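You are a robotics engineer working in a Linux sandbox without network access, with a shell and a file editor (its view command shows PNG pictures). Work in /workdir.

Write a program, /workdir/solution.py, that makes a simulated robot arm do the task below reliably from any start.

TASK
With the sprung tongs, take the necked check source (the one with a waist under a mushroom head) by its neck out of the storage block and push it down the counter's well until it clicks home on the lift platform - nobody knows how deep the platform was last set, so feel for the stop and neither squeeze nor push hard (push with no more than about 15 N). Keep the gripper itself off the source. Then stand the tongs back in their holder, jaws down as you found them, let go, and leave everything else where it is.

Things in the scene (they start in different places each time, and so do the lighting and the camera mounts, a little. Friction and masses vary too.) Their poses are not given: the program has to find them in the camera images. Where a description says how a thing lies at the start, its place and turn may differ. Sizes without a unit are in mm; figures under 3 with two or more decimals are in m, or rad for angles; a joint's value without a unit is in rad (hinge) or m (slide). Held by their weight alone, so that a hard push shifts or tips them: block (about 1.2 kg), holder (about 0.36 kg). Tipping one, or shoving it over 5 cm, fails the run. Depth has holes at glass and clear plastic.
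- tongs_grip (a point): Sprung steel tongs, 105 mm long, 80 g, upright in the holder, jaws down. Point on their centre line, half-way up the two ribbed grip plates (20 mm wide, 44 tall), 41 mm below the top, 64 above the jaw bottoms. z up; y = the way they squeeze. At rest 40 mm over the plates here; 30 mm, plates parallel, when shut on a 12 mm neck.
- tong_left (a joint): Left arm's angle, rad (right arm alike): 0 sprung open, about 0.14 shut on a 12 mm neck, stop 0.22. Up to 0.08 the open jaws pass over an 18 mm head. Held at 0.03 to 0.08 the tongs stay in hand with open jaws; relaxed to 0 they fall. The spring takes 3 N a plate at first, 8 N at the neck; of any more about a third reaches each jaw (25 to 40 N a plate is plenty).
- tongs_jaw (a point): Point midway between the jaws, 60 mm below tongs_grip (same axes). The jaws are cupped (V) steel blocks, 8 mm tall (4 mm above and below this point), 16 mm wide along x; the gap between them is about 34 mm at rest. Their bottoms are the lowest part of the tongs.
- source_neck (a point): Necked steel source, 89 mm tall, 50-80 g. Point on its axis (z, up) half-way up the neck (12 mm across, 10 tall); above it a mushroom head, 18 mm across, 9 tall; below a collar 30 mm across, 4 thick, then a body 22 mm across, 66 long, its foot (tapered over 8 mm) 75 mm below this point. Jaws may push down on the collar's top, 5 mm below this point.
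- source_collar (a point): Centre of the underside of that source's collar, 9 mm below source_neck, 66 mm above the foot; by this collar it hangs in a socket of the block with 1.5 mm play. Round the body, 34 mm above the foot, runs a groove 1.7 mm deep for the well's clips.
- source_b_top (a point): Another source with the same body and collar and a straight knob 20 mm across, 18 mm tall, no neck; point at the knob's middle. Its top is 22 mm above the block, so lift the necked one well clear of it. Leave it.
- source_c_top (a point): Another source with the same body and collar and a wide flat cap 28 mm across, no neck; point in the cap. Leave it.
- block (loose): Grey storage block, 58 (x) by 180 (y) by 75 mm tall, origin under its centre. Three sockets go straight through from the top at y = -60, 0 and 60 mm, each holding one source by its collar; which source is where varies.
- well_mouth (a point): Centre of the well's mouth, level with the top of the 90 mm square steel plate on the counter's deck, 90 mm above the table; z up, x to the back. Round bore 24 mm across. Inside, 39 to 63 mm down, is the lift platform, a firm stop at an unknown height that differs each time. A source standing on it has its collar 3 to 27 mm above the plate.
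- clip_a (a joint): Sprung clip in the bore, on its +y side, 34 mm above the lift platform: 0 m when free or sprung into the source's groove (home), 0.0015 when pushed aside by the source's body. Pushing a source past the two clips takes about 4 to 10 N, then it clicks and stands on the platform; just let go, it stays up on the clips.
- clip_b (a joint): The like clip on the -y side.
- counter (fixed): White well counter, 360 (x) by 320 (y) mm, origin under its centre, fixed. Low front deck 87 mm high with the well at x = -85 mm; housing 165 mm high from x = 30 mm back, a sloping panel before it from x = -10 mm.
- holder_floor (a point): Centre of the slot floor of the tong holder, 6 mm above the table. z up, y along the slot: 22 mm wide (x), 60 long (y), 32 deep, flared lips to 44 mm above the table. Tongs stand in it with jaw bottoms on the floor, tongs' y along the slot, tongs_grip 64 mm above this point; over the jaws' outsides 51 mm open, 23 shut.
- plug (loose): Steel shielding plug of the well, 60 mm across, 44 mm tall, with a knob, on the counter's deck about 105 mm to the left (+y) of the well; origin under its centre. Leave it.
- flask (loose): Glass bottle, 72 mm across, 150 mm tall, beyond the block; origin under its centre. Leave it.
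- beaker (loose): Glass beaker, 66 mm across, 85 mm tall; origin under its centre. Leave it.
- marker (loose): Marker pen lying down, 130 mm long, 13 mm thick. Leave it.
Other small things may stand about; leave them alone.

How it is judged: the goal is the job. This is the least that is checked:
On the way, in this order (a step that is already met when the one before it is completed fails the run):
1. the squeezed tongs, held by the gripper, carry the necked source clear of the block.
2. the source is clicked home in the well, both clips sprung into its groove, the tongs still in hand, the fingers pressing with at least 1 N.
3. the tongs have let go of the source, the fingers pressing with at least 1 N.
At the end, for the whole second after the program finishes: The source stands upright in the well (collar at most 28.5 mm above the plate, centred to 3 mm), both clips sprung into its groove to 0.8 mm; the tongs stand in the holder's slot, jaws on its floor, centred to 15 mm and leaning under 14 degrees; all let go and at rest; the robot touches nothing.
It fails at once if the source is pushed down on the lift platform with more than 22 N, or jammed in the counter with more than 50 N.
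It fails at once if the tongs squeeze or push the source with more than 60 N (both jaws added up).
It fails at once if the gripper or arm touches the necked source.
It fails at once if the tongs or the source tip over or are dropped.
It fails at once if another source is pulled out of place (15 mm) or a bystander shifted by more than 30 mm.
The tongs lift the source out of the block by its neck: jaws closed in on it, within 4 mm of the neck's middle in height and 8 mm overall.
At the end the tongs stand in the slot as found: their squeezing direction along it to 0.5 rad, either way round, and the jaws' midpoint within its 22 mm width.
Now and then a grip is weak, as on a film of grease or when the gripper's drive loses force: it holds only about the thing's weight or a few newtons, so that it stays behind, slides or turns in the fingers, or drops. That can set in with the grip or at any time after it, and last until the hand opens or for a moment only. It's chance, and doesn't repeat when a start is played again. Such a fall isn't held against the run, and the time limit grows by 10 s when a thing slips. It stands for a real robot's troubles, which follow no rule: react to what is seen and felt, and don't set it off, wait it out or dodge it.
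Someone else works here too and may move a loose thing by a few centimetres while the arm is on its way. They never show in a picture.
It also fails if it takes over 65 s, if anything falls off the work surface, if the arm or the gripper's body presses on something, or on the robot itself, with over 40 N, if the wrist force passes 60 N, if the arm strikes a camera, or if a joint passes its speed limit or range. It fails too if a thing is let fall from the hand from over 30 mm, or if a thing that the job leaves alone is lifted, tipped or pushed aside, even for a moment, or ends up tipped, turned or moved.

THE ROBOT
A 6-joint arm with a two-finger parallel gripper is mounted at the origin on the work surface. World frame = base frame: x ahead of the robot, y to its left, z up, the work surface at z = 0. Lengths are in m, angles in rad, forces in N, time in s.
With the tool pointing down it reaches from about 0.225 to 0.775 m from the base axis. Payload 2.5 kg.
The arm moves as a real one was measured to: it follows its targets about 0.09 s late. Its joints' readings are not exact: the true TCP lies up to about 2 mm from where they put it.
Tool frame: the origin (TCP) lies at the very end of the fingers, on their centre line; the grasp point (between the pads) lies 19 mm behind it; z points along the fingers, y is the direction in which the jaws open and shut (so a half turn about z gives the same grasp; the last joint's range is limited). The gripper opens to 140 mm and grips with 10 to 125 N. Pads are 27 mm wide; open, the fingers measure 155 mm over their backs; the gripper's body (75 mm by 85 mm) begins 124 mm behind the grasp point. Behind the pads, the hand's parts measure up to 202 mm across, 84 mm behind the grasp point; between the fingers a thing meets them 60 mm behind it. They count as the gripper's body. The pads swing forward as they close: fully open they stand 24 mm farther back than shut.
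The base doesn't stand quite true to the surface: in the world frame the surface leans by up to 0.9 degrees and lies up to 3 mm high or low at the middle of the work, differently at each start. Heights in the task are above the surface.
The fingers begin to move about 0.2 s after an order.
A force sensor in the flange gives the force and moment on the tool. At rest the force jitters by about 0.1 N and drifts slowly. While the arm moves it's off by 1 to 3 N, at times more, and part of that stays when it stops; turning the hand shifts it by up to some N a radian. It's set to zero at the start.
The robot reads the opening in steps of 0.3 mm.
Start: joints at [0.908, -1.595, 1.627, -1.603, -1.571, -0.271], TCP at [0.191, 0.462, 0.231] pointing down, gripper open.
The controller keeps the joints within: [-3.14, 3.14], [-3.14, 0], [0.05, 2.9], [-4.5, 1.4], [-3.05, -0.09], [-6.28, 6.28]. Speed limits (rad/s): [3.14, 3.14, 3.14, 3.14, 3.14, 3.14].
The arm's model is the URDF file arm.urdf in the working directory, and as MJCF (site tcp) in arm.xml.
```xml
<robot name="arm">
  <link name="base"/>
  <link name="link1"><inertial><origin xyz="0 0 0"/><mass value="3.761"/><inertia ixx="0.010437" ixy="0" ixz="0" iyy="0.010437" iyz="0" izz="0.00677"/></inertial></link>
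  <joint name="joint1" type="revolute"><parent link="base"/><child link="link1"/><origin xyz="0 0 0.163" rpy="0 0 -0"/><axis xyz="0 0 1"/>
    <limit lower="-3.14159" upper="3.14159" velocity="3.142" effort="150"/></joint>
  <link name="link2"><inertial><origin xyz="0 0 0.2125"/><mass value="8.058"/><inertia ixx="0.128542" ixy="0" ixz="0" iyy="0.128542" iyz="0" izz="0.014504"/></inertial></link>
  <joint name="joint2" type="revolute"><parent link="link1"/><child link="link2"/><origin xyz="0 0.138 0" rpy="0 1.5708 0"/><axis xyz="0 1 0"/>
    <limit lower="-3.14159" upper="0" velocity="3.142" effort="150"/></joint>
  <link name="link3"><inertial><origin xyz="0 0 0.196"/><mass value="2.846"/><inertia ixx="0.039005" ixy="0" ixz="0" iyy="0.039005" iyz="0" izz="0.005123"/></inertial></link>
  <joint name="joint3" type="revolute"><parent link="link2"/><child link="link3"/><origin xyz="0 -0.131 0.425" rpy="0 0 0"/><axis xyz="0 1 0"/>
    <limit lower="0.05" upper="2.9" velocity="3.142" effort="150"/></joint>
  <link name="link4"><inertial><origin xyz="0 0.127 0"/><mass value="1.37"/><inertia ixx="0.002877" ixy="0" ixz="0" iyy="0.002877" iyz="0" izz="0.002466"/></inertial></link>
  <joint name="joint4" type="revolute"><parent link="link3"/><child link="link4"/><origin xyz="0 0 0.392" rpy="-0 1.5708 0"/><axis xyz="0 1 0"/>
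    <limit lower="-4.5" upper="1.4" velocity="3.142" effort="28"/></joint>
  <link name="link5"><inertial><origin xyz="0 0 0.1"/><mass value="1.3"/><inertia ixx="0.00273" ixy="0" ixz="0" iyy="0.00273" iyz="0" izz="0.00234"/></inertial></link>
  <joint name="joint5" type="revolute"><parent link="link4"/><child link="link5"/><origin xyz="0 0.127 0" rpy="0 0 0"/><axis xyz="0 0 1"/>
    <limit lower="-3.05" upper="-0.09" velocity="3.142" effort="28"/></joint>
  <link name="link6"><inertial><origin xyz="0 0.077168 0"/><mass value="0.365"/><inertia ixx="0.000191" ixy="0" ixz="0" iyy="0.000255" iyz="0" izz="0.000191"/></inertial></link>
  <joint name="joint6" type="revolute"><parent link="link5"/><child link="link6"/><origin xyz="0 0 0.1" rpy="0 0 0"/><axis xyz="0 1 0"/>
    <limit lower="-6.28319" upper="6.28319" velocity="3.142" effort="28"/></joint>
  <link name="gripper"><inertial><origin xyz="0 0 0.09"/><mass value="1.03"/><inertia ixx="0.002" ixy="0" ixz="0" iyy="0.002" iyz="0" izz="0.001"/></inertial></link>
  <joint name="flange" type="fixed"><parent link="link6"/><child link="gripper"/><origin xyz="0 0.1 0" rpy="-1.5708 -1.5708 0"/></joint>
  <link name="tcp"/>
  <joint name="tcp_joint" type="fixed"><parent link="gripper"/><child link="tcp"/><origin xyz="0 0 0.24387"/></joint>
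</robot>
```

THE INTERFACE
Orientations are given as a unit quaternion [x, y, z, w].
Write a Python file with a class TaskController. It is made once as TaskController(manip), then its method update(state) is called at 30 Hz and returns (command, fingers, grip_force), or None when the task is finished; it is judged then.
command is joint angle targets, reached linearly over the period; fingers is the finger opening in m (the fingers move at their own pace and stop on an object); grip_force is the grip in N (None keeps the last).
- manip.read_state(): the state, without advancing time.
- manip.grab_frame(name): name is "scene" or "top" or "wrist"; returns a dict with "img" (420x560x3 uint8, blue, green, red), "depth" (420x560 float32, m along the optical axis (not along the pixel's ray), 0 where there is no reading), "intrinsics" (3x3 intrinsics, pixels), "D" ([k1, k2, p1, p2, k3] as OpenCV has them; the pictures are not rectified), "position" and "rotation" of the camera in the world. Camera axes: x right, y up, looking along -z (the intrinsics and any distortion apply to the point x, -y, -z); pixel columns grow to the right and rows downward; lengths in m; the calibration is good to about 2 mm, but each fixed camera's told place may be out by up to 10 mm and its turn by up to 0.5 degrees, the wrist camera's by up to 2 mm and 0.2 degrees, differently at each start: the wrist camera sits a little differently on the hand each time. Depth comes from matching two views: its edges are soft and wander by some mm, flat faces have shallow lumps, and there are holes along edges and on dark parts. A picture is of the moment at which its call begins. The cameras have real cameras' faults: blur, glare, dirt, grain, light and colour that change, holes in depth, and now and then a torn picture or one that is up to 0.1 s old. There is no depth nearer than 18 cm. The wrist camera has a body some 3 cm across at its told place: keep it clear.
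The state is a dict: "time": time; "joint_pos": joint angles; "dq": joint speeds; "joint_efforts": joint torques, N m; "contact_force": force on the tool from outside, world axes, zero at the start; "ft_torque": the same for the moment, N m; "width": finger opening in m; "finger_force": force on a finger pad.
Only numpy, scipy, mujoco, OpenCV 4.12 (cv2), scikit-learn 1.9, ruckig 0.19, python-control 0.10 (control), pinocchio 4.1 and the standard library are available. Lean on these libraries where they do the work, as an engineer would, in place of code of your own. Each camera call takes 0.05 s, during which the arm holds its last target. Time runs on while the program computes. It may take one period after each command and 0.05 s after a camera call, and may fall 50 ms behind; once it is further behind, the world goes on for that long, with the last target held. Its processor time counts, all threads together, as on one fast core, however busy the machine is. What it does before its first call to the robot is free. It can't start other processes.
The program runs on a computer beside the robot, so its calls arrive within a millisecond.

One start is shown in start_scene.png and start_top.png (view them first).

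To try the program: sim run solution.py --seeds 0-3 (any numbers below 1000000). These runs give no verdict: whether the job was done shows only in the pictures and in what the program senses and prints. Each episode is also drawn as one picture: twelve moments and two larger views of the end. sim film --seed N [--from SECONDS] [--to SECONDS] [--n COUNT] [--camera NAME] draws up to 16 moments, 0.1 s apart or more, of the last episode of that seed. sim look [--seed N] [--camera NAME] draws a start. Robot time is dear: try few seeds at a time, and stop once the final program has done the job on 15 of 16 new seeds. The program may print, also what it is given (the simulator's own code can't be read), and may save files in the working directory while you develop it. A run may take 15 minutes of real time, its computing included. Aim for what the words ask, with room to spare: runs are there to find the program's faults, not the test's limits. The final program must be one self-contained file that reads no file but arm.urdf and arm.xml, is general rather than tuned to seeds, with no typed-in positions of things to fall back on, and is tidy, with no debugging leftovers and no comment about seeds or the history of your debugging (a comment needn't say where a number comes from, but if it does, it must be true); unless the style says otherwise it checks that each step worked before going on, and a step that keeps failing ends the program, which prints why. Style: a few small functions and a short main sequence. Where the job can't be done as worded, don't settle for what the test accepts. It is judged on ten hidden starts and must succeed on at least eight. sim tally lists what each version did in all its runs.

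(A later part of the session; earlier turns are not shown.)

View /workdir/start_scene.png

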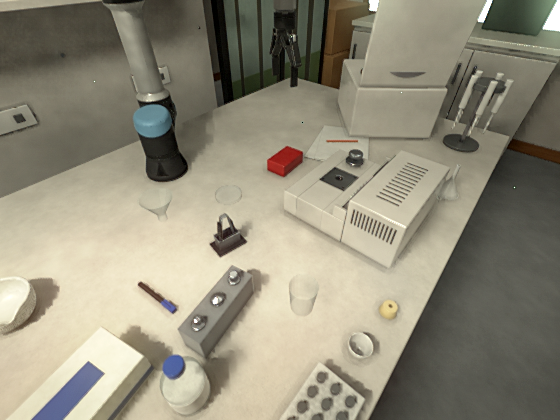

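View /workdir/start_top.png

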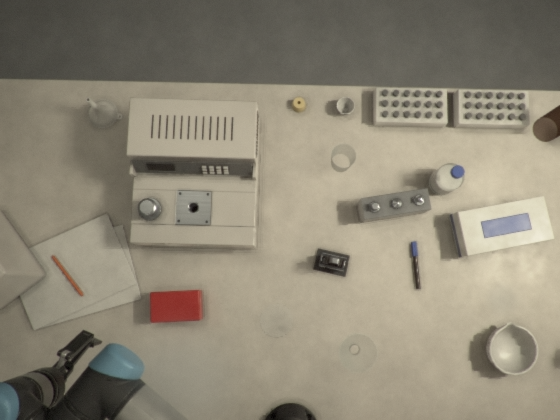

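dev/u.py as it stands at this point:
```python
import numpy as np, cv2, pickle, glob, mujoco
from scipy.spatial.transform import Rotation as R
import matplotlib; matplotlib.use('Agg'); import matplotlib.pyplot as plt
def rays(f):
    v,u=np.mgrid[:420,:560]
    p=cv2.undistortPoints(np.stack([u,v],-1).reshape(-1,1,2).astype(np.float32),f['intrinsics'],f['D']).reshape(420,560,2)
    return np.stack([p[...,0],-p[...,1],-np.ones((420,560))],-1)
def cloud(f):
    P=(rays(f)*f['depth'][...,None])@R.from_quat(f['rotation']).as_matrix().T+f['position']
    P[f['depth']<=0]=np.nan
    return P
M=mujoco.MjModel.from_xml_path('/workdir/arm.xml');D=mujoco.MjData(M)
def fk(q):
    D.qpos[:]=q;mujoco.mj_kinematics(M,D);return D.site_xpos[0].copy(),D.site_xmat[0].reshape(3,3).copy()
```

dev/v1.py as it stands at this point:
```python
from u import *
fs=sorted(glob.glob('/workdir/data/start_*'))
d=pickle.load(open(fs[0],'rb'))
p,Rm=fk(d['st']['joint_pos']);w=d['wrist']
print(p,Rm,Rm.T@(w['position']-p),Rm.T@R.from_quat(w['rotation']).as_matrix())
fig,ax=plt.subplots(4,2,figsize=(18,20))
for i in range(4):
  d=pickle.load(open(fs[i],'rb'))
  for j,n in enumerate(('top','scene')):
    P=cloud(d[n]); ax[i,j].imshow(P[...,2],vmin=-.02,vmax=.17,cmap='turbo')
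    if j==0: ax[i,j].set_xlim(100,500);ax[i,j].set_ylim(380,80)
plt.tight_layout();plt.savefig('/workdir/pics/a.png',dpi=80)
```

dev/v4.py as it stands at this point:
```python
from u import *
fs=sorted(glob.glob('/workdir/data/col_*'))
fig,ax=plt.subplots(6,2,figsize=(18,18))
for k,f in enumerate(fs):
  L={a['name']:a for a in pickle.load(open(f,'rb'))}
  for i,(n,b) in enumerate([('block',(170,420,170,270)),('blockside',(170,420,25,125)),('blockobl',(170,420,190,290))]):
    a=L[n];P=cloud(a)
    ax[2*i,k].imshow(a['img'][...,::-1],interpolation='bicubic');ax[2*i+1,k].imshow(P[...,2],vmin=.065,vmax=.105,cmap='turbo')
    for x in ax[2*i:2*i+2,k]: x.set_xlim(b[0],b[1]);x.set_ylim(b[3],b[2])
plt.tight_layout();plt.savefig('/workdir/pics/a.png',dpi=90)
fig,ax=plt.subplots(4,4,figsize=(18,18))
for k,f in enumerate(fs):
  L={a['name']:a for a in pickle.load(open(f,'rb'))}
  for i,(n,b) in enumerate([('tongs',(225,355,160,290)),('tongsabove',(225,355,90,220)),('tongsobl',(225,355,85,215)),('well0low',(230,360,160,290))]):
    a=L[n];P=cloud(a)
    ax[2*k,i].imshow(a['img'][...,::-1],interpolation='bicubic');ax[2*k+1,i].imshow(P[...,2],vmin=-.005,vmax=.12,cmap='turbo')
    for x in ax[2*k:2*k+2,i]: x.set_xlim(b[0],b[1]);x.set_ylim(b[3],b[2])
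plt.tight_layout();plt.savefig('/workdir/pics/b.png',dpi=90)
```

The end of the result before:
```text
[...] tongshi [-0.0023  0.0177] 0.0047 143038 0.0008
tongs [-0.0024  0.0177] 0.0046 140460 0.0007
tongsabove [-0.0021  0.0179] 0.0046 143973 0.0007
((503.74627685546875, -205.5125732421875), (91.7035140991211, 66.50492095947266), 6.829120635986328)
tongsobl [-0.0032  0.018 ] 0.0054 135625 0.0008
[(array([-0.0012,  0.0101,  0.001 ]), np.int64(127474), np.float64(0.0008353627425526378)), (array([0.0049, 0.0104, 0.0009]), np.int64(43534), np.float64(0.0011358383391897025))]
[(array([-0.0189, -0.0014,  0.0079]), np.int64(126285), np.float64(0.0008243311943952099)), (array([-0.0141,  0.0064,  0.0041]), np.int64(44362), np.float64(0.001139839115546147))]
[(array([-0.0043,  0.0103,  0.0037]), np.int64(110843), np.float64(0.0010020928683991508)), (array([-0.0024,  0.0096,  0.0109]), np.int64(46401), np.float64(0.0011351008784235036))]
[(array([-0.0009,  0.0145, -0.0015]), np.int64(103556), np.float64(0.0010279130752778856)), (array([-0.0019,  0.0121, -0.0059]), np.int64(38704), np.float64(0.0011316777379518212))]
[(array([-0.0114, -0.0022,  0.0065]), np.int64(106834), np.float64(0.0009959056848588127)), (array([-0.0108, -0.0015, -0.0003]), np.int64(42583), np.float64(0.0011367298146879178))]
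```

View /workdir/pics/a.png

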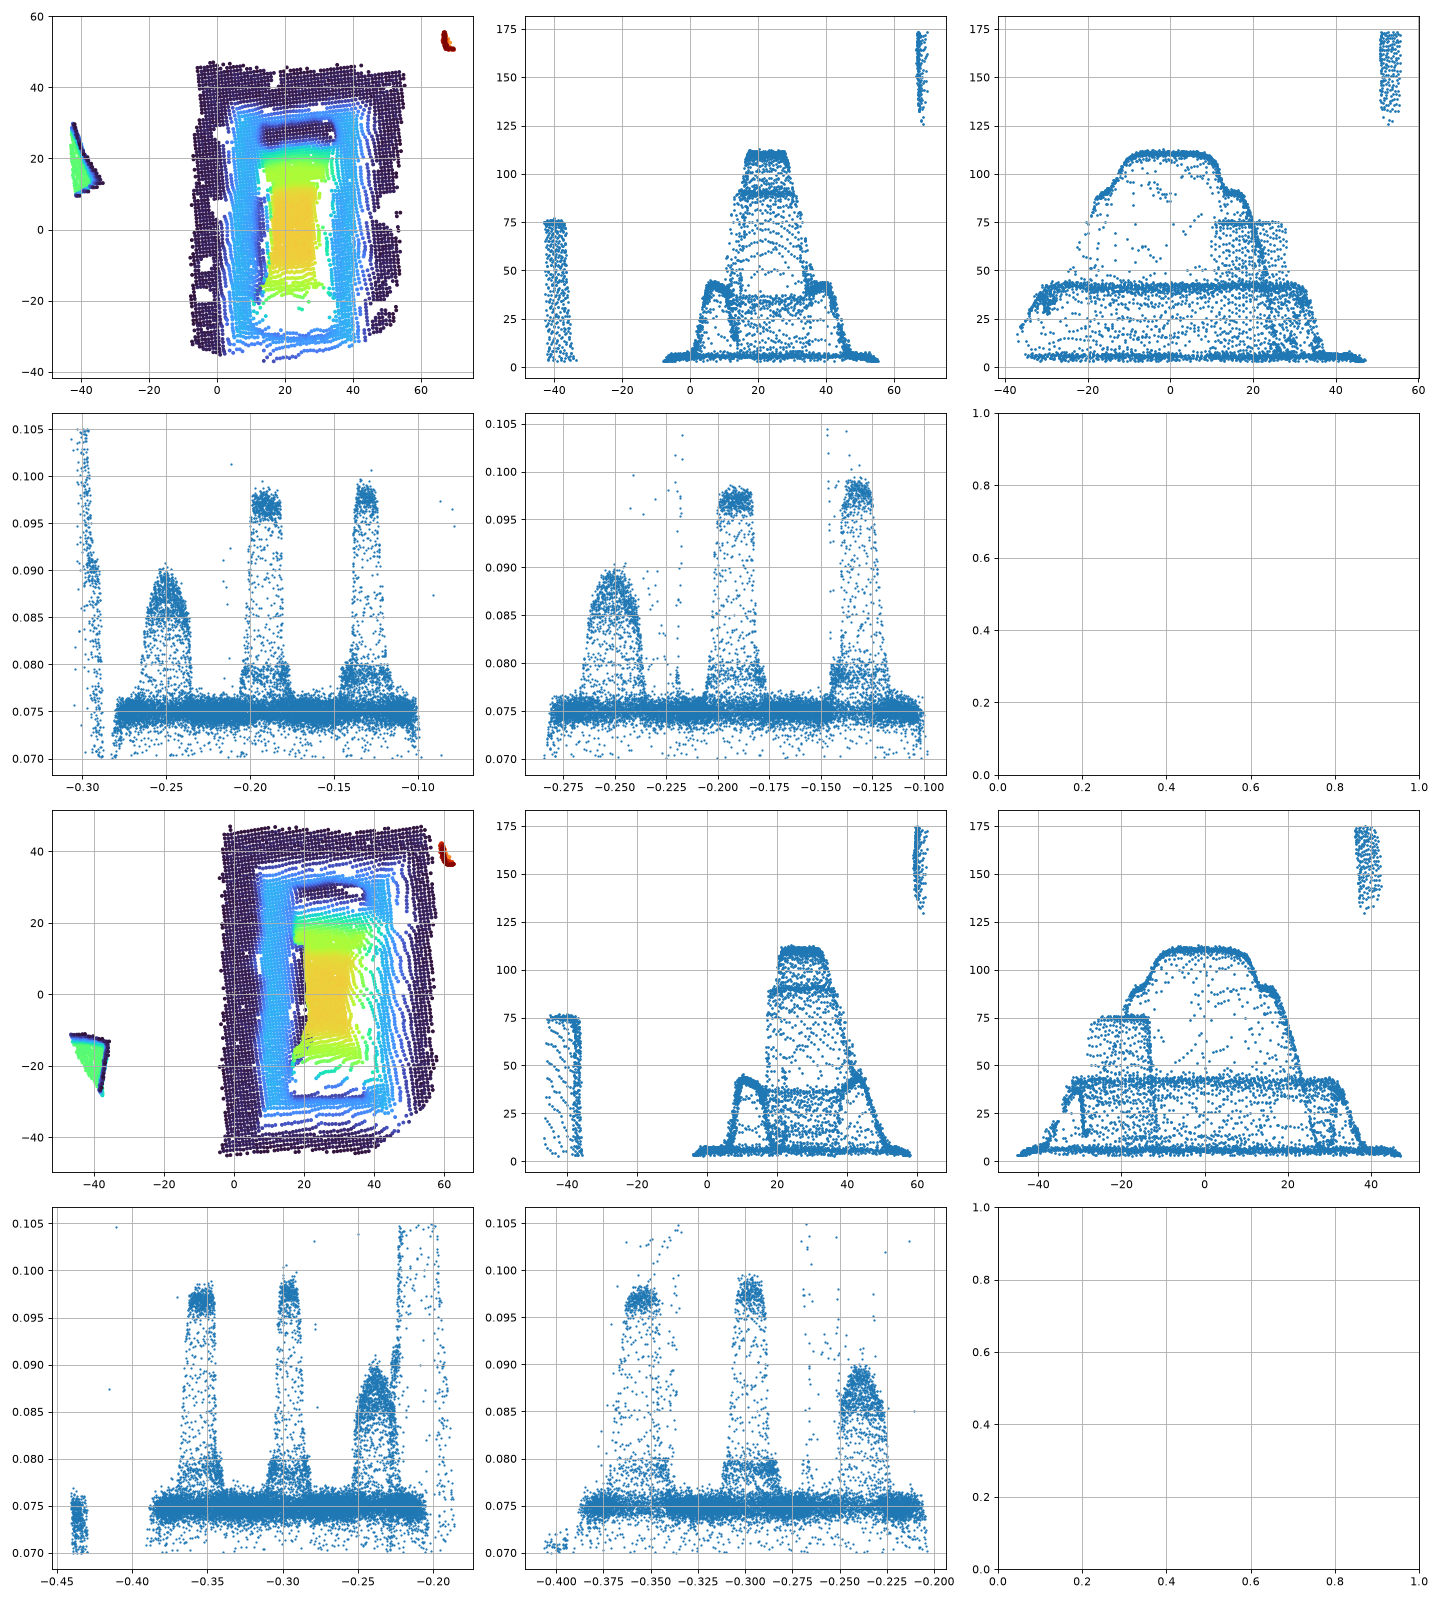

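```bash
cd /workdir; cat > dev/p1.py <<'E'
"""Carry the necked check source from the storage block to the counter's well with sprung tongs.

Poses are 4x4 matrices in the world frame; lengths are in m, forces in N. The pose of a thing has
its origin on the work surface, under the thing's centre, and z along the surface's normal.
"""
from pathlib import Path

import cv2
import mujoco
import numpy as np
import ruckig
from scipy.spatial.transform import Rotation

cv2.setNumThreads(1)

DT = 1 / 30
TRIES = 3

# Heights above the work surface
BLOCK_TOP = 0.075
NECK = 0.084
TONGS_TOP = 0.111
HOLDER_FLOOR = 0.006
WELL_MOUTH = 0.090


class Failed(Exception):
    """A step did not work."""


# ---------------------------------------------------------------- geometry

def pose(x=0.0, y=0.0, z=0.0, yaw=0.0):
    c, s = np.cos(yaw), np.sin(yaw)
    return np.array([[c, -s, 0, x], [s, c, 0, y], [0, 0, 1, z], [0, 0, 0, 1.0]])


def apply(frame, points):
    return points @ frame[:3, :3].T + frame[:3, 3]


def relative(frame, other):
    return np.linalg.inv(frame) @ other


def heading(frame):
    return np.arctan2(frame[1, 0], frame[0, 0])


def gap(a, b):
    return np.linalg.norm(a[:3, 3] - b[:3, 3])


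def box(half_x, half_y, at_x=0.0):
    return lambda x, y: (abs(x - at_x) < half_x) & (abs(y) < half_y)


def border(half_x, half_y, width):
    return lambda x, y: box(half_x + width, half_y + width)(x, y) & ~box(half_x, half_y)(x, y)


def ring(inner, outer):
    return lambda x, y: (np.hypot(x, y) >= inner) & (np.hypot(x, y) < outer)


# A shape is a list of (region, height at which it is drawn, lowest and highest height seen in it).
COUNTER = [(box(0.085, 0.16, -0.095), 0.087, 0.07, 0.11),
           (box(0.075, 0.16, 0.105), 0.165, 0.145, 0.185),
           (border(0.18, 0.16, 0.02), 0.087, -0.03, 0.06)]
BLOCK_FAR = [(box(0.029, 0.09), BLOCK_TOP, 0.055, 0.105),
             (border(0.034, 0.095, 0.015), BLOCK_TOP, -0.03, 0.055)]
TONGS_FAR = [(box(0.008, 0.015), 0.1, 0.05, 0.125),
             (ring(0.028, 0.05), 0.1, -0.03, 0.05),
             (ring(0.06, 0.08), 0.0, -0.03, 0.02)]
BLOCK = [(border(0.021, 0.082, 0.008), BLOCK_TOP, 0.05, 0.085),
         (border(0.029, 0.09, 0.008), BLOCK_TOP, -0.03, 0.05)]
HOLDER = [(border(0.012, 0.029, 0.006), 0.042, 0.022, 0.05),
          (border(0.024, 0.039, 0.006), HOLDER_FLOOR, 0.003, 0.022),
          (border(0.031, 0.046, 0.006), HOLDER_FLOOR, -0.01, 0.003)]
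WELL = [(ring(0, 0.012), WELL_MOUTH, 0.0, 0.083),
        (ring(0.012, 0.025), WELL_MOUTH, 0.083, 0.097)]


# ---------------------------------------------------------------- seeing

class View:
    """The undistorted median of a few pictures from a camera at rest."""

    def __init__(self, frames):
        first = frames[0]
        self.K = first["intrinsics"]
        rows, cols = first["depth"].shape
        maps = cv2.initUndistortRectifyMap(self.K, first["D"], None, self.K, (cols, rows), cv2.CV_32FC1)
        depth = middle([np.where(f["depth"] > 0, f["depth"], np.nan) for f in frames])
        grey = middle([cv2.cvtColor(f["img"], cv2.COLOR_BGR2GRAY).astype(np.float32) for f in frames])
        self.grey = cv2.remap(grey, *maps, cv2.INTER_LINEAR)
        depth = cv2.remap(depth, *maps, cv2.INTER_NEAREST, borderValue=np.nan)
        v, u = np.indices((rows, cols), np.float32)
        self.rays = np.dstack([u, v, np.ones_like(u)]) @ np.linalg.inv(self.K).T.astype(np.float32)
        self.cloud = self.rays * depth[..., None]
        self.camera = np.eye(4)
        self.camera[:3, :3] = Rotation.from_quat(first["rotation"]).as_matrix() * [1, -1, -1]
        self.camera[:3, 3] = first["position"]

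    def points(self, frame):
        """Each pixel's point in the frame, NaN where there is no depth."""
        return apply(relative(frame, self.camera).astype(np.float32), self.cloud)

    def level(self, frame, height=0.0, reach=0.3):
        """The frame, shifted and tilted to agree with the level face seen at this height round it."""
        p = apply(relative(frame, self.camera), self.cloud[::4, ::4].reshape(-1, 3)) - [0, 0, height]
        p = p[(abs(p[:, 2]) < 0.025) & (np.hypot(p[:, 0], p[:, 1]) < reach)]
        if len(p) < 100:
            raise Failed("no level surface in view")
        terms = np.c_[p[:, :2], np.ones(len(p))]
        plane = np.array([0, 0, np.median(p[:, 2])])
        for band in (0.012, 0.006, 0.003, 0.002):
            near = abs(terms @ plane - p[:, 2]) < band
            plane = np.linalg.lstsq(terms[near], p[near, 2], rcond=None)[0]
        tilt = pose(z=plane[2])
        tilt[:3, :3] = Rotation.from_rotvec([plane[1], -plane[0], 0]).as_matrix()
        return frame @ tilt

    def flatten(self, image, frame, half, cell):
        """The image laid on the frame's xy plane: rows along x, `half` cells each way from the origin."""
        grid = [[0, cell, -half[0] * cell], [cell, 0, -half[1] * cell], [0, 0, 1]]
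        warp = self.K @ relative(self.camera, frame)[:3, [0, 1, 3]] @ grid
        size = (2 * half[1] + 1, 2 * half[0] + 1)
        return cv2.warpPerspective(image, warp, size, flags=cv2.INTER_LINEAR | cv2.WARP_INVERSE_MAP)

    def match(self, layers, guess, span, cell, yaws):
        """Best pose within `span` of the guess for layers of (region, height, votes), and its score."""
        x, y = np.mgrid[-int(0.2 / cell):int(0.2 / cell) + 1, -int(0.2 / cell):int(0.2 / cell) + 1] * cell
        masks = [region(x, y) for region, _, _ in layers]
        used = np.any(masks, axis=0)
        half = np.round(np.array([abs(x[used]).max(), abs(y[used]).max()]) / cell).astype(int)
        crop = tuple(slice(len(x) // 2 - n, len(x) // 2 + n + 1) for n in half)
        kernels = [(m[crop] / m.sum()).astype(np.float32) for m in masks]
        steps = int(span / cell)
        best, found = -np.inf, guess
        for yaw in yaws:
            score = np.mean([
                cv2.matchTemplate(self.flatten(votes, guess @ pose(z=z, yaw=yaw), half + steps, cell),
                                  kernel, cv2.TM_CCORR)
                for (_, z, votes), kernel in zip(layers, kernels)], axis=0)
            if score.max() > best:
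                best = score.max()
                shift = (np.array(np.unravel_index(score.argmax(), score.shape)) - steps) * cell
                found = guess @ pose(yaw=yaw) @ pose(*shift)
        return found, best

    def fit(self, shape, guess, span, cell, yaws=(0.0,)):
        """Best pose for a shape, and a score from -1 to 1. Holes in the depth count neither way."""
        h = self.points(guess)[..., 2]
        layers = [(region, z, np.float32((h > low) & (h < high)) - np.float32((h <= low) | (h >= high)))
                  for region, z, low, high in shape]
        return self.match(layers, guess, span, cell, yaws)


def middle(images):
    """Median of one or three images, pixel by pixel, passing over NaN."""
    a, b, c = (images * 3)[:3]
    return np.fmax(np.fmin(a, b), np.fmin(np.fmax(a, b), c))
E
cat > dev/v6.py <<'E'
from p1 import *
import pickle,glob,time
np.set_printoptions(precision=4,suppress=True,linewidth=200)
def s(r): return '%.4f %.4f %.4f y%.3f s%.2f |'%(*r[0][:3,3],heading(r[0]),r[1])
for f in sorted(glob.glob('/workdir/data/start_*')):
  d=pickle.load(open(f,'rb'))
  for n in('top','scene'):
    t=time.time();v=View([d[n]]);g=v.level(pose(.5),reach=.5)
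    print(n[:3],s(v.fit(COUNTER,g,.45,.01,np.arange(-.8,.81,.1))),s(v.fit(BLOCK_FAR,g,.45,.007,np.arange(-1.5,1.6,.15))),s(v.fit(TONGS_FAR,g,.45,.005,[0])),round(time.time()-t,2))
G={0:((.56,.2,.16),(.4475,-.18,-.07),(.3575,-.2975,.25)),1:((.51,.3,-.24),(.5975,-.2975,.23),(.4875,-.2075,0))}
for k,f in enumerate(sorted(glob.glob('/workdir/data/col_*'))):
  for a in pickle.load(open(f,'rb')):
    t=time.time();v=View([a]);n=a['name'];i=0 if 'well' in n else 1 if 'block' in n else 2
    g=pose(*G[k][i][:2],0,G[k][i][2]);g=v.level(g,.087 if i==0 else 0)
    sh=[WELL,BLOCK,HOLDER][i]
    r=v.fit(sh,g,.07,.002,np.arange(-.6,.61,.1) if i else [0]);r2=v.fit(sh,r[0],.004,.0005,np.arange(-.06,.061,.015) if i else [0])
    print(n.ljust(10),s(r),s(r2),round(time.time()-t,2))
E
cd dev; OMP_NUM_THREADS=1 python v6.py
```

```text
top 0.6829 0.1976 0.0066 y-0.200 s0.62 | 0.5140 -0.2520 0.0006 y-0.000 s0.85 | 0.4450 -0.0700 0.0022 y-0.000 s0.90 | 0.06
sce 0.6789 0.1780 0.0028 y-0.200 s0.63 | 0.5070 -0.2520 -0.0061 y-0.000 s0.78 | 0.3400 0.1550 0.0015 y-0.000 s0.68 | 0.05
top 0.6466 0.1828 -0.0037 y0.200 s0.62 | 0.4451 -0.1758 -0.0032 y-0.150 s0.88 | 0.3550 -0.2850 -0.0026 y0.000 s0.80 | 0.05
sce 0.6663 0.1358 -0.0038 y0.200 s0.64 | 0.4627 -0.1997 -0.0028 y-0.150 s0.72 | 0.3550 0.1150 -0.0003 y0.000 s0.83 | 0.04
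top 0.5870 0.2782 0.0124 y-0.200 s0.62 | 0.5977 -0.2922 0.0064 y0.300 s0.86 | 0.4850 -0.2000 0.0077 y0.000 s0.90 | 0.05
sce 0.5831 0.2586 0.0156 y-0.200 s0.54 | 0.5931 -0.3009 0.0074 y0.300 s0.88 | 0.7400 0.0650 0.0117 y0.000 s0.71 | 0.05
top 0.5688 0.2845 -0.0033 y-0.100 s0.61 | 0.6050 -0.3010 -0.0118 y0.000 s0.85 | 0.4650 -0.1300 -0.0090 y0.000 s0.83 | 0.05
sce 0.5757 0.2537 0.0030 y-0.100 s0.58 | 0.6190 -0.3080 -0.0029 y0.000 s0.89 | 0.4550 -0.1450 -0.0005 y0.000 s0.79 | 0.05
top 0.5614 0.2528 -0.0071 y-0.200 s0.61 | 0.6960 -0.1190 -0.0079 y-0.000 s0.89 | 0.3600 -0.2550 -0.0038 y-0.000 s0.99 | 0.05
sce 0.5575 0.2332 0.0091 y-0.200 s0.51 | 0.7030 -0.1260 0.0077 y-0.000 s0.92 | 0.3500 -0.2650 0.0126 y-0.000 s0.84 | 0.05
well90     0.5690 0.1569 -0.0010 y0.160 s0.89 | 0.5691 0.1564 -0.0010 y0.160 s0.90 | 0.05
well0      0.5706 0.1592 -0.0010 y0.160 s0.90 | 0.5712 0.1588 -0.0010 y0.160 s0.91 | 0.04
well0low   0.5706 0.1592 -0.0010 y0.160 s0.85 | 0.5717 0.1588 -0.0010 y0.160 s0.87 | 0.04
blockhi    0.4528 -0.1904 0.0007 y-0.070 s0.68 | 0.4528 -0.1904 0.0007 y-0.115 s0.79 | 0.07
block      0.4528 -0.1904 0.0007 y-0.070 s0.60 | 0.4532 -0.1914 0.0007 y-0.115 s0.71 | 0.07
blockobl   0.4528 -0.1904 0.0007 y-0.070 s0.42 | 0.4527 -0.1909 0.0007 y-0.115 s0.49 | 0.07
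blockside  0.4508 -0.1903 0.0007 y-0.070 s0.76 | 0.4513 -0.1903 0.0007 y-0.115 s0.84 | 0.07
tongshi    0.3616 -0.3088 0.0020 y0.350 s0.41 | 0.3618 -0.3092 0.0020 y0.380 s0.46 | 0.07
tongs      0.3616 -0.3088 0.0020 y0.350 s0.34 | 0.3620 -0.3097 0.0020 y0.395 s0.39 | 0.07
tongsabove 0.3616 -0.3088 0.0021 y0.350 s0.78 | 0.3620 -0.3097 0.0021 y0.380 s0.81 | 0.07
tongsobl   0.3635 -0.3081 0.0023 y0.350 s0.41 | 0.3627 -0.3089 0.0023 y0.380 s0.45 | 0.08
well90     0.5003 0.3024 0.0054 y-0.240 s0.93 | 0.4999 0.3030 0.0054 y-0.240 s0.94 | 0.04
well0      0.5008 0.3043 0.0054 y-0.240 s0.94 | 0.5014 0.3047 0.0054 y-0.240 s0.92 | 0.04
well0low   0.5003 0.3024 0.0053 y-0.240 s0.88 | 0.5015 0.3031 0.0053 y-0.240 s0.92 | 0.04
blockhi    0.5927 -0.2945 0.0003 y0.230 s0.67 | 0.5943 -0.2946 0.0003 y0.260 s0.67 | 0.08
block      0.5931 -0.2965 0.0002 y0.230 s0.62 | 0.5943 -0.2951 0.0002 y0.260 s0.64 | 0.08
blockobl   0.5912 -0.2969 -0.0002 y0.230 s0.50 | 0.5922 -0.2967 -0.0002 y0.260 s0.51 | 0.07
blockside  0.5907 -0.2950 0.0004 y0.230 s0.86 | 0.5909 -0.2955 0.0003 y0.260 s0.88 | 0.07
tongshi    0.4774 -0.2065 0.0011 y0.100 s0.34 | 0.4770 -0.2076 0.0011 y0.115 s0.37 | 0.07
tongs      0.4775 -0.2085 0.0010 y0.100 s0.29 | 0.4774 -0.2075 0.0010 y0.115 s0.31 | 0.07
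tongsabove 0.4774 -0.2065 0.0010 y0.100 s0.71 | 0.4765 -0.2076 0.0010 y0.115 s0.79 | 0.07
tongsobl   0.4793 -0.2063 0.0018 y0.100 s0.40 | 0.4780 -0.2075 0.0018 y0.115 s0.46 | 0.07
```

```bash
cd /workdir; cat > dev/p2.py <<'E'


def locate(view, shape, guess, span, turn):
    """Pose of a shape near the guess in a wrist view, turned by at most `turn`; None if not there."""
    found, score = view.fit(shape, guess, span, 0.002, np.linspace(-turn, turn, 1 + 2 * round(turn / 0.1)))
    fine = np.linspace(-0.06, 0.06, 13) if turn else (0.0,)
    found, score = view.fit(shape, found, 0.004, 0.0005, fine)
    print('locate',found[:3,3],heading(found),score)
    return found if score > 0.4 else None


def bore_centre(view, well):
    """The well's pose, centred on the dark disc of its bore."""
    plate = np.median(view.flatten(view.grey, well @ pose(z=WELL_MOUTH), (25, 25), 0.001))
    light = np.clip(view.grey / plate, 0.5, 1.0)
    layers = [(ring(0.0105, 0.012), WELL_MOUTH, -light), (ring(0.012, 0.0135), WELL_MOUTH, light)]
    return view.match(layers, well, 0.003, 0.00025, (0.0,))[0]


def top_face(view, frame, height, band, radius):
    """Centre and area of what stands within `band` of a height, near the frame's z axis."""
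    cell, half = 0.0005, round(radius / 0.0005)
    h = view.points(frame)[..., 2]
    h = np.where(np.isnan(h), cv2.medianBlur(np.nan_to_num(h), 3), h)
    face = view.flatten(np.float32(abs(h - height) < band), frame @ pose(z=height), (half, half), cell)
    x, y = np.mgrid[-half:half + 1, -half:half + 1] * cell
    face *= np.hypot(x, y) < radius
    total = max(face.sum(), 1e-6)
    return frame @ pose((face * x).sum() / total, (face * y).sum() / total), total * cell ** 2


def necked_source(view, block):
    """Pose of the necked source: of the two tall ones, it has the smaller and higher head."""
    heads = []
    for y in (-0.06, 0.0, 0.06):
        head, area = top_face(view, block @ pose(y=y), 0.0975, 0.005, 0.016)
        p = view.points(head)
        top = p[(np.hypot(p[..., 0], p[..., 1]) < 0.005) & (p[..., 2] > 0.09), 2]
        print('head',y,relative(block,head)[:2,3],area,np.median(top) if len(top) else 0)
        if area > 1e-4 and len(top):
            heads.append((np.median(top) - np.sqrt(area / np.pi), y, head))
    if len(heads) != 2:
        raise Failed("cannot tell the sources apart")
    _, y, head = max(heads, key=lambda h: h[0])
    return (head + block @ pose(y=y)) / 2


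# ---------------------------------------------------------------- moving

DOWN = np.diag([1.0, -1.0, -1.0, 1.0])      # the tool frame, pointing down at a thing


class Arm:
    """Moves and looks. The motions are generators that yield once per control period."""

    def __init__(self, manip):
        self.manip = manip
        self.model = mujoco.MjModel.from_xml_path(str(Path("arm.xml")))
        self.data = mujoco.MjData(self.model)
        self.state = manip.read_state()
        self.joints = np.array(self.state["joint_pos"])
        self.target = self.tcp(self.joints)
        self.opening, self.grip = 0.065, 20.0
        self.mount = relative(self.target, View([manip.grab_frame("wrist")]).camera)
        self.mount_error = np.zeros(3)
        self.tare = np.zeros(3)

    def tcp(self, joints=None):
        self.data.qpos[:] = self.state["joint_pos"] if joints is None else joints
        mujoco.mj_kinematics(self.model, self.data)
        frame = pose(*self.data.site_xpos[0])
        frame[:3, :3] = self.data.site_xmat[0].reshape(3, 3)
        return frame

    def aim(self, target):
        joints, jacobian = self.joints.copy(), np.zeros((6, 6))
        for _ in range(10):
            now = self.tcp(joints)
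            error = np.r_[target[:3, 3] - now[:3, 3],
                          Rotation.from_matrix(target[:3, :3] @ now[:3, :3].T).as_rotvec()]
            if abs(error).max() < 1e-6:
                break
            mujoco.mj_comPos(self.model, self.data)
            mujoco.mj_jacSite(self.model, self.data, jacobian[:3], jacobian[3:], 0)
            joints += np.linalg.solve(jacobian, error)
        if abs(error).max() > 1e-4 or abs(joints - self.joints).max() > 2.9 * DT:
            raise Failed("the goal is out of the arm's reach")
        self.joints, self.target = joints, target

    def wait(self, seconds):
        for _ in range(round(seconds / DT)):
            yield

    def zero(self):
        """Come to rest and zero the force reading."""
        yield from self.wait(0.2)
        readings = []
        for _ in range(4):
            readings.append(self.state["contact_force"])
            yield
        self.tare = np.mean(readings, axis=0)

    def force(self):
        """Force on the tool since the last zeroing, in the tool's axes: a push from below is -z."""
        return self.target[:3, :3].T @ (self.state["contact_force"] - self.tare)

    def move(self, goal, speed=0.45, arch=0.0, limit=None):
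        """Go straight to the goal, rising by `arch` on the way. False if a force over `limit` stops it."""
        start = self.target
        shift = goal[:3, 3] - start[:3, 3]
        turn = Rotation.from_matrix(goal[:3, :3] @ start[:3, :3].T).as_rotvec()
        length = max(np.linalg.norm(shift) + arch, 0.25 * np.linalg.norm(turn), 1e-4)
        request, profile = ruckig.InputParameter(1), ruckig.Trajectory(1)
        request.current_position, request.target_position = [0.0], [length]
        request.max_velocity, request.max_acceleration, request.max_jerk = [speed], [1.2], [8.0]
        ruckig.Ruckig(1).calculate(request, profile)
        for t in np.arange(DT, profile.duration + DT, DT):
            part = profile.at_time(min(t, profile.duration))[0][0] / length
            step = pose(*(start[:3, 3] + part * shift + [0, 0, arch * np.sin(np.pi * part)]))
            step[:3, :3] = Rotation.from_rotvec(part * turn).as_matrix() @ start[:3, :3]
            self.aim(step)
            yield
            if limit and np.linalg.norm(self.force()) > limit:
                return False
        return True

    def press(self, distance, force, speed, hold=1):
        """Go down by up to `distance`, slowing as the push nears `force` and yielding sideways.

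        True if the push stayed near `force` for `hold` periods, False if the distance ran out."""
        gone, held = 0.0, 0
        while gone < distance and held < hold:
            felt = self.force()
            side = np.sign(felt[:2]) * np.clip(abs(felt[:2]) - 1.0, 0, 4) * 0.001
            rate = speed * np.clip(1 + felt[2] / force, -1, 1)
            self.aim(self.target @ pose(*(side * DT), rate * DT))
            gone += rate * DT
            held = held + 1 if -felt[2] > 0.85 * force else 0
            yield
        return held >= hold

    def fingers(self, opening, grip):
        """Order an opening and wait until the fingers have stopped."""
        self.opening, self.grip = opening, grip
        yield from self.wait(0.3)
        widths = []
        while len(widths) < 5 or (np.ptp(widths[-5:]) > 0.0004 and len(widths) < 60):
            widths.append(self.state["width"])
            yield

    def look(self, name="wrist"):
        yield from self.wait(0.25 if name == "wrist" else 0)
        view = View([self.manip.grab_frame(name) for _ in range(3)])
        if name == "wrist":
            view.camera[:3, 3] -= self.target[:3, :3] @ self.mount_error
        return view

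    def look_down(self, thing, height, arch=0.0):
        """Look with the camera straight above a thing and the TCP at this height."""
        yield from self.move(thing @ pose(z=height) @ DOWN @ pose(*-self.mount[:2, 3]), arch=arch)
        return (yield from self.look())


def find(arm, shape, guess, height, turn, arch=0.0):
    for _ in range(TRIES):
        view = yield from arm.look_down(guess, height, arch)
        guess = view.level(guess)
        found = locate(view, shape, guess, 0.08, turn)
        if found is None:
            raise Failed('not found')
        if gap(found, guess) < 0.02:
            return found, view
        guess, arch = found, 0.0


def job(arm):
    view = yield from arm.look("top")
    table = view.level(pose(0.5), reach=0.5)
    counter, _ = view.fit(COUNTER, table, 0.45, 0.01, np.linspace(-0.8, 0.8, 33))
    block, _ = view.fit(BLOCK_FAR, table, 0.45, 0.007, np.linspace(-1.5, 1.5, 31))
    holder, _ = view.fit(TONGS_FAR, table, 0.45, 0.005)
    well = counter @ pose(-0.085)
    seen=[]
    for turn in (np.pi/2,0):
        view = yield from arm.look_down(well @ pose(yaw=turn), 0.17)
        well = locate(view, WELL, view.level(well, 0.087), 0.05, 0)
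        w2 = bore_centre(view, well); print('rgb-depth',relative(well,w2)[:2,3]); well=w2
        seen.append((well[:2,3],arm.target[:2,:2]))
    arm.mount_error[:2]=np.linalg.solve(seen[0][1]-seen[1][1],seen[0][0]-seen[1][0])
    well[:3,3]-=arm.target[:3,:3]@arm.mount_error
    print('mount',arm.mount_error)
    holder, view = yield from find(arm, HOLDER, holder, 0.15, 0.8, 0.05)
    tongs, area = top_face(view, holder, TONGS_TOP, 0.008, 0.03); print('tongs',relative(holder,tongs)[:2,3],area)
    yield from arm.move(tongs @ pose(z=0.135) @ DOWN)
    view = yield from arm.look()
    t2, area = top_face(view, holder, TONGS_TOP, 0.008, 0.025); print('tongs',relative(holder,t2)[:2,3],area)
    yield from arm.zero()
    print('down',(yield from arm.move(tongs @ pose(z=0.048) @ DOWN, 0.12, limit=8)))
    yield from arm.fingers(0.0385, 20)
    print('grip',arm.state['width'],arm.state['finger_force'])
    yield from arm.move(tongs @ pose(z=0.17) @ DOWN, 0.2)
    block, view = yield from find(arm, BLOCK, block, 0.17, 0.3)
    source = necked_source(view, block)
    jaw = 0.010 - 0.048
    yield from arm.move(source @ pose(z=0.115-jaw) @ DOWN)
    view = yield from arm.look()
    yield from arm.move(source @ pose(z=NECK+0.003-jaw) @ DOWN,0.06)
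    yield from arm.zero()
    print('touch',(yield from arm.press(0.008,2.0,0.006)), relative(source,arm.tcp())[2,3]+jaw-NECK)
    yield from arm.move(arm.tcp() @ pose(z=-0.001))
    view = yield from arm.look()
    yield from arm.fingers(0.02, 30)
    print('squeeze',arm.state['width'],arm.state['finger_force'])
    view = yield from arm.look()
    yield from arm.move(arm.target @ pose(z=-0.12),0.12)
    view = yield from arm.look()
    foot = jaw-0.075
    yield from arm.move(well @ pose(z=WELL_MOUTH+0.03-foot) @ DOWN, arch=0.06)
    yield from arm.move(well @ pose(z=WELL_MOUTH+0.004-foot) @ DOWN)
    view = yield from arm.look()
    yield from arm.zero()
    print('push',(yield from arm.press(0.072,14,0.010,8)), relative(well,arm.tcp())[2,3]+foot-WELL_MOUTH)
    yield from arm.move(arm.target @ pose(z=-0.0007))
    yield from arm.fingers(0.0385, 20)
    yield from arm.move(arm.target @ pose(z=-0.05),0.08)
    view = yield from arm.look()
    holder, view = yield from find(arm, HOLDER, holder, 0.17, 0.3, 0.05)
    yield from arm.move(holder @ pose(z=0.17) @ DOWN)
    yield from arm.move(holder @ pose(z=0.053) @ DOWN, 0.12)
    yield from arm.zero()
    print('floor',(yield from arm.press(0.012,2.0,0.008)), relative(holder,arm.tcp())[2,3])
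    yield from arm.fingers(0.065, 20)
    yield from arm.move(arm.target @ pose(z=-0.1),0.2)
    view = yield from arm.look()


class TaskController:
    def __init__(self, manip):
        self.arm = Arm(manip)
        self.job = job(self.arm)

    def update(self, state):
        self.arm.state = state
        try:
            next(self.job)
        except StopIteration:
            return None
        except Failed as reason:
            print(f"Stopped: {reason}")
            return None
        return self.arm.joints, self.arm.opening, self.arm.grip
E
cat > dev/hook.py <<'E'

import pickle as _pk, builtins as _b, zlib as _z
np.set_printoptions(precision=4,suppress=True,linewidth=200)
_T=[0.0]
def print(*a): _b.print('%5.1f'%_T[0],*[round(float(x),4) if isinstance(x,(float,np.floating)) and abs(x)>1e-3 else x for x in a])
_Base=TaskController
class _M:
    def __init__(s,m): s.m=m; s.frames=[]
    def read_state(s): return s.m.read_state()
    def grab_frame(s,n):
        f=s.m.grab_frame(n); s.frames.append(dict(f,name=n,t=_T[0],tcp=s.arm.target.copy() if hasattr(s,'arm') else None,err=s.arm.mount_error.copy() if hasattr(s,'arm') else None)); return f
class TaskController(_Base):
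    def __init__(s,m):
        s.mm=_M(m); super().__init__(s.mm); s.mm.arm=s.arm; s.log=[]
    def update(s,st):
        _T[0]=st['time']; a=s.arm
        try: r=super().update(st)
        except Exception:
            import traceback; _b.print(traceback.format_exc()); r=None
        s.log.append(np.r_[st['time'],a.tcp(st['joint_pos'])[:3,3],a.target[:3,3],st['contact_force'],a.force(),st['width'],st['finger_force'],a.opening,st['ft_torque']])
        if r is None or st['time']>63.5 and not hasattr(s,'sv'):
            s.sv=1; tag='%04d'%(_z.crc32(s.mm.frames[1]['position'].round(4).tobytes())%10000); _b.print('log',tag)
            _pk.dump((np.array(s.log),s.mm.frames),open('/workdir/data/run_%s.pkl'%tag,'wb'))
        return r
E
cat > dev/pl.py <<'E'
from u import *
import sys
L,F=pickle.load(open('/workdir/data/run_%s.pkl'%sys.argv[1],'rb'))
t0,t1=(float(sys.argv[2]),float(sys.argv[3])) if len(sys.argv)>3 else (0,99)
L=L[(L[:,0]>t0)&(L[:,0]<t1)];t=L[:,0]
fig,ax=plt.subplots(5,1,figsize=(16,14),sharex=True)
ax[0].plot(t,L[:,3]*1e3,t,L[:,6]*1e3);ax[1].plot(t,L[:,7:10]);ax[1].set_title('raw F');ax[2].plot(t,L[:,10:13]);ax[2].set_title('tool F');ax[3].plot(t,L[:,13]*1e3,t,L[:,14],t,L[:,15]*1e3);ax[3].set_ylim(0,50)
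ax[4].plot(t,L[:,16:19])
for a in ax:a.grid()
plt.tight_layout();plt.savefig('/workdir/pics/a.png',dpi=90)
W=[f for f in F[1:] if f['name']=='wrist' and t0<f['t']<t1][::3]
ims=[]
for f in W:
    im=cv2.resize(f['img'][90:310,190:390],None,fx=1.6,fy=1.6,interpolation=cv2.INTER_CUBIC);im=cv2.convertScaleAbs(im,alpha=min(2.5,230/np.percentile(im,97)));cv2.putText(im,'%.1f'%f['t'],(5,20),0,.6,(0,255,0),1);ims.append(im)
while len(ims)%5: ims.append(ims[0]*0)
if ims: cv2.imwrite('/workdir/pics/b.png',np.vstack([np.hstack(ims[i:i+5]) for i in range(0,len(ims),5)]))
E
cat dev/p1.py dev/p2.py dev/hook.py > dev/t.py; sim run dev/t.py --seeds 0
```

```text
seed 0: stopped at 37.07 s: the program stopped with an error, or used up its computing time (37.07 s, 0.55 s of it while the program computed)
  peaks (forces smoothed over 0.04 s; joint_speed as a share of its limit): {'wrist_N': 12.33, 'joint_speed': 0.63}
  printed:
    Traceback (most recent call last):
      File "/workdir/dev/t.py", line 437, in update
        _pk.dump((np.array(s.log),s.mm.frames),open('/workdir/data/run_%s.pkl'%tag,'wb'))
        ~~~~~~~~^^^^^^^^^^^^^^^^^^^^^^^^^^^^^^^^^^^^^^^^^^^^^^^^^^^^^^^^^^^^^^^^^^^^^^^^^
    OSError: [Errno 27] File too large
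      1.9 locate [0.5003 0.301  0.0055] -0.1999 0.9506
      1.9 rgb-depth [-0.001  -0.0002]
      3.9 locate [0.4997 0.3034 0.0049] -0.1999 0.9553
      3.9 rgb-depth [0.0005 0.0003]
      3.9 mount [-0.0011 -0.0016  0.    ]
      6.3 locate [ 0.4779 -0.2091  0.0011] 0.12 0.8428
      6.3 tongs [ 0.0006 -0.0001] 0.0002619785
      7.4 tongs [ 0.0013 -0.0006] 0.00027659937
      8.9 down True
      9.4 grip 0.0387 3.629
     11.4 locate [ 0.5927 -0.2962  0.0004] 0.25 0.9215
     11.4 head -0.06 [ 0.0004 -0.0593] 0.0002761511 0.0969
     11.4 head 0.0 [ 0.0007 -0.0002] 0.0001965996 0.0977
     11.4 head 0.06 [0.   0.06] 2.5e-13 0.0902
     14.5 touch True -0.0011
     15.6 squeeze 0.0295 31.7734
     28.1 push True -0.0592
     32.1 locate [ 0.4784 -0.2091  0.0012] 0.13 0.8706
     35.3 floor True 0.0477
    log 6903
seed 0 drawn, picture: /workdir/pics/film_9_0.png
1 run
```

View /workdir/pics/film_9_0.png

```bash
cd /workdir; ls -la data; rm data/run_*; df -h . | tail -1
python - <<'E'
s=open('dev/hook.py').read()
s=s.replace("""_pk.dump((np.array(s.log),s.mm.frames),open('/workdir/data/run_%s.pkl'%tag,'wb'))""","""_pk.dump(np.array(s.log),open('/workdir/data/run_%s.pkl'%tag,'wb'))
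            import glob,os
            for f in glob.glob('/workdir/data/fr_%s_*'%tag): os.remove(f)
            for i in range(0,len(s.mm.frames),10): _pk.dump(s.mm.frames[i:i+10],open('/workdir/data/fr_%s_%03d.pkl'%(tag,i),'wb'))""")
open('dev/hook.py','w').write(s)
open('dev/u.py','a').write("""
def load(tag):
    return pickle.load(open('/workdir/data/run_%s.pkl'%tag,'rb')),sum([pickle.load(open(f,'rb')) for f in sorted(glob.glob('/workdir/data/fr_%s_*'%tag))],[])
""")
s=open('dev/pl.py').read().replace("pickle.load(open('/workdir/data/run_%s.pkl'%sys.argv[1],'rb'))","load(sys.argv[1])");open('dev/pl.py','w').write(s)
E
cat dev/p1.py dev/p2.py dev/hook.py > dev/t.py; sim run dev/t.py --seeds 1-2
```

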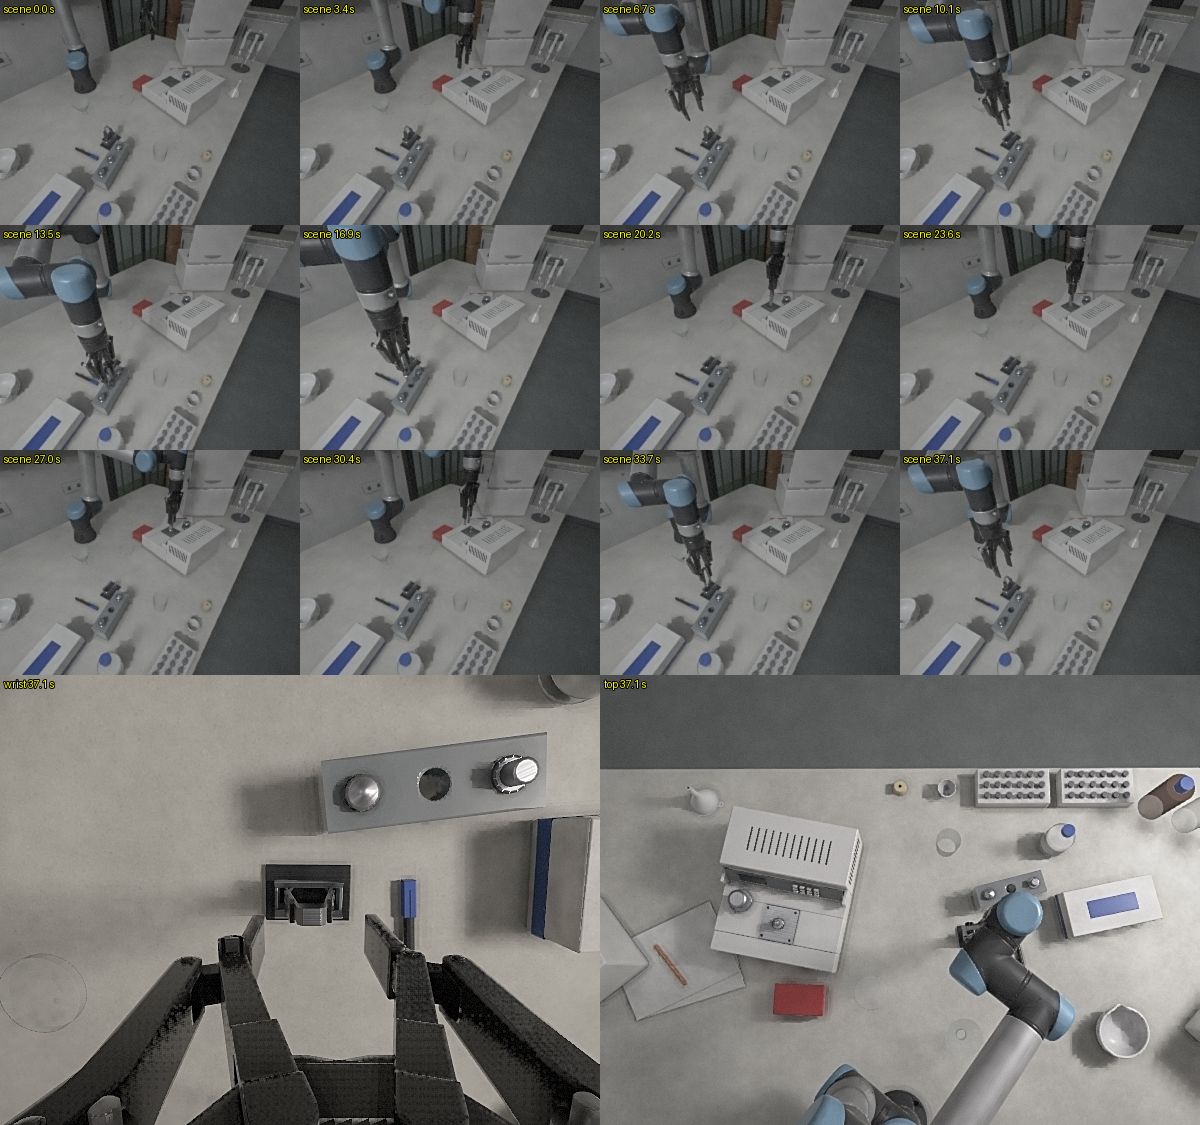

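```text
total 125076
drwxr-xr-x 2 agent agent     4096 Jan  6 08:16 .
drwxr-xr-x 7 agent agent     4096 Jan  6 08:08 ..
-rw-r--r-- 1 agent agent 18119550 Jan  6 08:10 col_447.pkl
-rw-r--r-- 1 agent agent 18119550 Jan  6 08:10 col_597.pkl
-rw-r--r-- 1 agent agent 67108864 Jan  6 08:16 run_6903.pkl
-rw-r--r-- 1 agent agent  4941124 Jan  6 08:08 start_17992229150.pkl
-rw-r--r-- 1 agent agent  4941124 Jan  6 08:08 start_17992229151.pkl
-rw-r--r-- 1 agent agent  4941124 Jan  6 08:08 start_17992229165.pkl
-rw-r--r-- 1 agent agent  4941124 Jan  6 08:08 start_17992229232.pkl
-rw-r--r-- 1 agent agent  4941124 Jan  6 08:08 start_17992229234.pkl
/dev/vda        252G  2.0G   80G   3% /
seed 1: ran (37.9 s, 0.5 s of it while the program computed)
  peaks (forces smoothed over 0.04 s; joint_speed as a share of its limit): {'wrist_N': 12.96, 'joint_speed': 0.59}
  printed:
      2.2 locate [ 0.5691  0.1551 -0.0008] 0.1501 0.9459
      2.2 rgb-depth [ 0.001  -0.0003]
      4.1 locate [ 0.5702  0.158  -0.0012] 0.1501 0.9582
      4.1 rgb-depth [0.0002 0.0008]
      4.1 mount [-0.0015 -0.0022  0.    ]
      6.4 locate [ 0.364  -0.3112  0.0021] 0.38 0.8454
      7.6 locate [ 0.364  -0.3112  0.0023] 0.38 0.8609
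      7.6 tongs [ 0.     -0.0007] 0.00026029884
      8.8 tongs [ 0.0008 -0.0002] 0.00026652223
     10.3 down True
     10.8 grip 0.0387 3.6243
     12.8 locate [ 0.4531 -0.1928  0.0007] -0.12 0.9375
     12.8 head -0.06 [ 0.   -0.06] 2.5e-13 0.0901
     12.8 head 0.0 [-0.0004 -0.0002] 0.00027641747 0.097
     12.8 head 0.06 [-0.0004  0.0593] 0.00018736866 0.0978
     15.9 touch True -0.0011
     17.0 squeeze 0.0295 31.7556
     27.5 push True -0.0472
     31.6 locate [ 0.3645 -0.311   0.0023] 0.38 0.8378
     34.9 floor True 0.0479
    log 3495
seed 2: ran (37.38 s, 0.57 s of it while the program computed)
  peaks (forces smoothed over 0.04 s; joint_speed as a share of its limit): {'wrist_N': 12.14, 'joint_speed': 0.61}
  printed:
      2.2 locate [0.596  0.2091 0.0028] -0.1999 0.9634
      2.2 rgb-depth [-0.0005 -0.0007]
      4.2 locate [0.5937 0.2104 0.0022] -0.1999 0.9584
      4.2 rgb-depth [0.0002 0.0002]
      4.2 mount [-0.0018 -0.      0.    ]
      6.2 locate [ 0.4291 -0.0742 -0.0003] -0.3199 0.7922
      6.2 tongs [0.0004 0.0005] 0.0002544602
      7.3 tongs [0.0018 0.0001] 0.0002591992
      8.8 down True
      9.3 grip 0.0387 3.768
     11.5 locate [ 0.5062 -0.2549 -0.0019] -0.05 0.9038
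     11.5 head -0.06 [ 0.0007 -0.0586] 0.0002579961 0.0963
     11.5 head 0.0 [0. 0.] 2.5e-13 0
     11.5 head 0.06 [0.0004 0.0582] 0.00021010375 0.0973
     14.7 touch True -0.0014
     15.8 squeeze 0.0295 31.6325
     27.5 push True -0.0538
     31.1 locate [ 0.4291 -0.0742 -0.0002] -0.3199 0.8092
     34.3 floor True 0.0478
    log 2459
seed 1 drawn, picture: /workdir/pics/film_11_1.png
seed 2 drawn, picture: /workdir/pics/film_11_2.png
2 run
```

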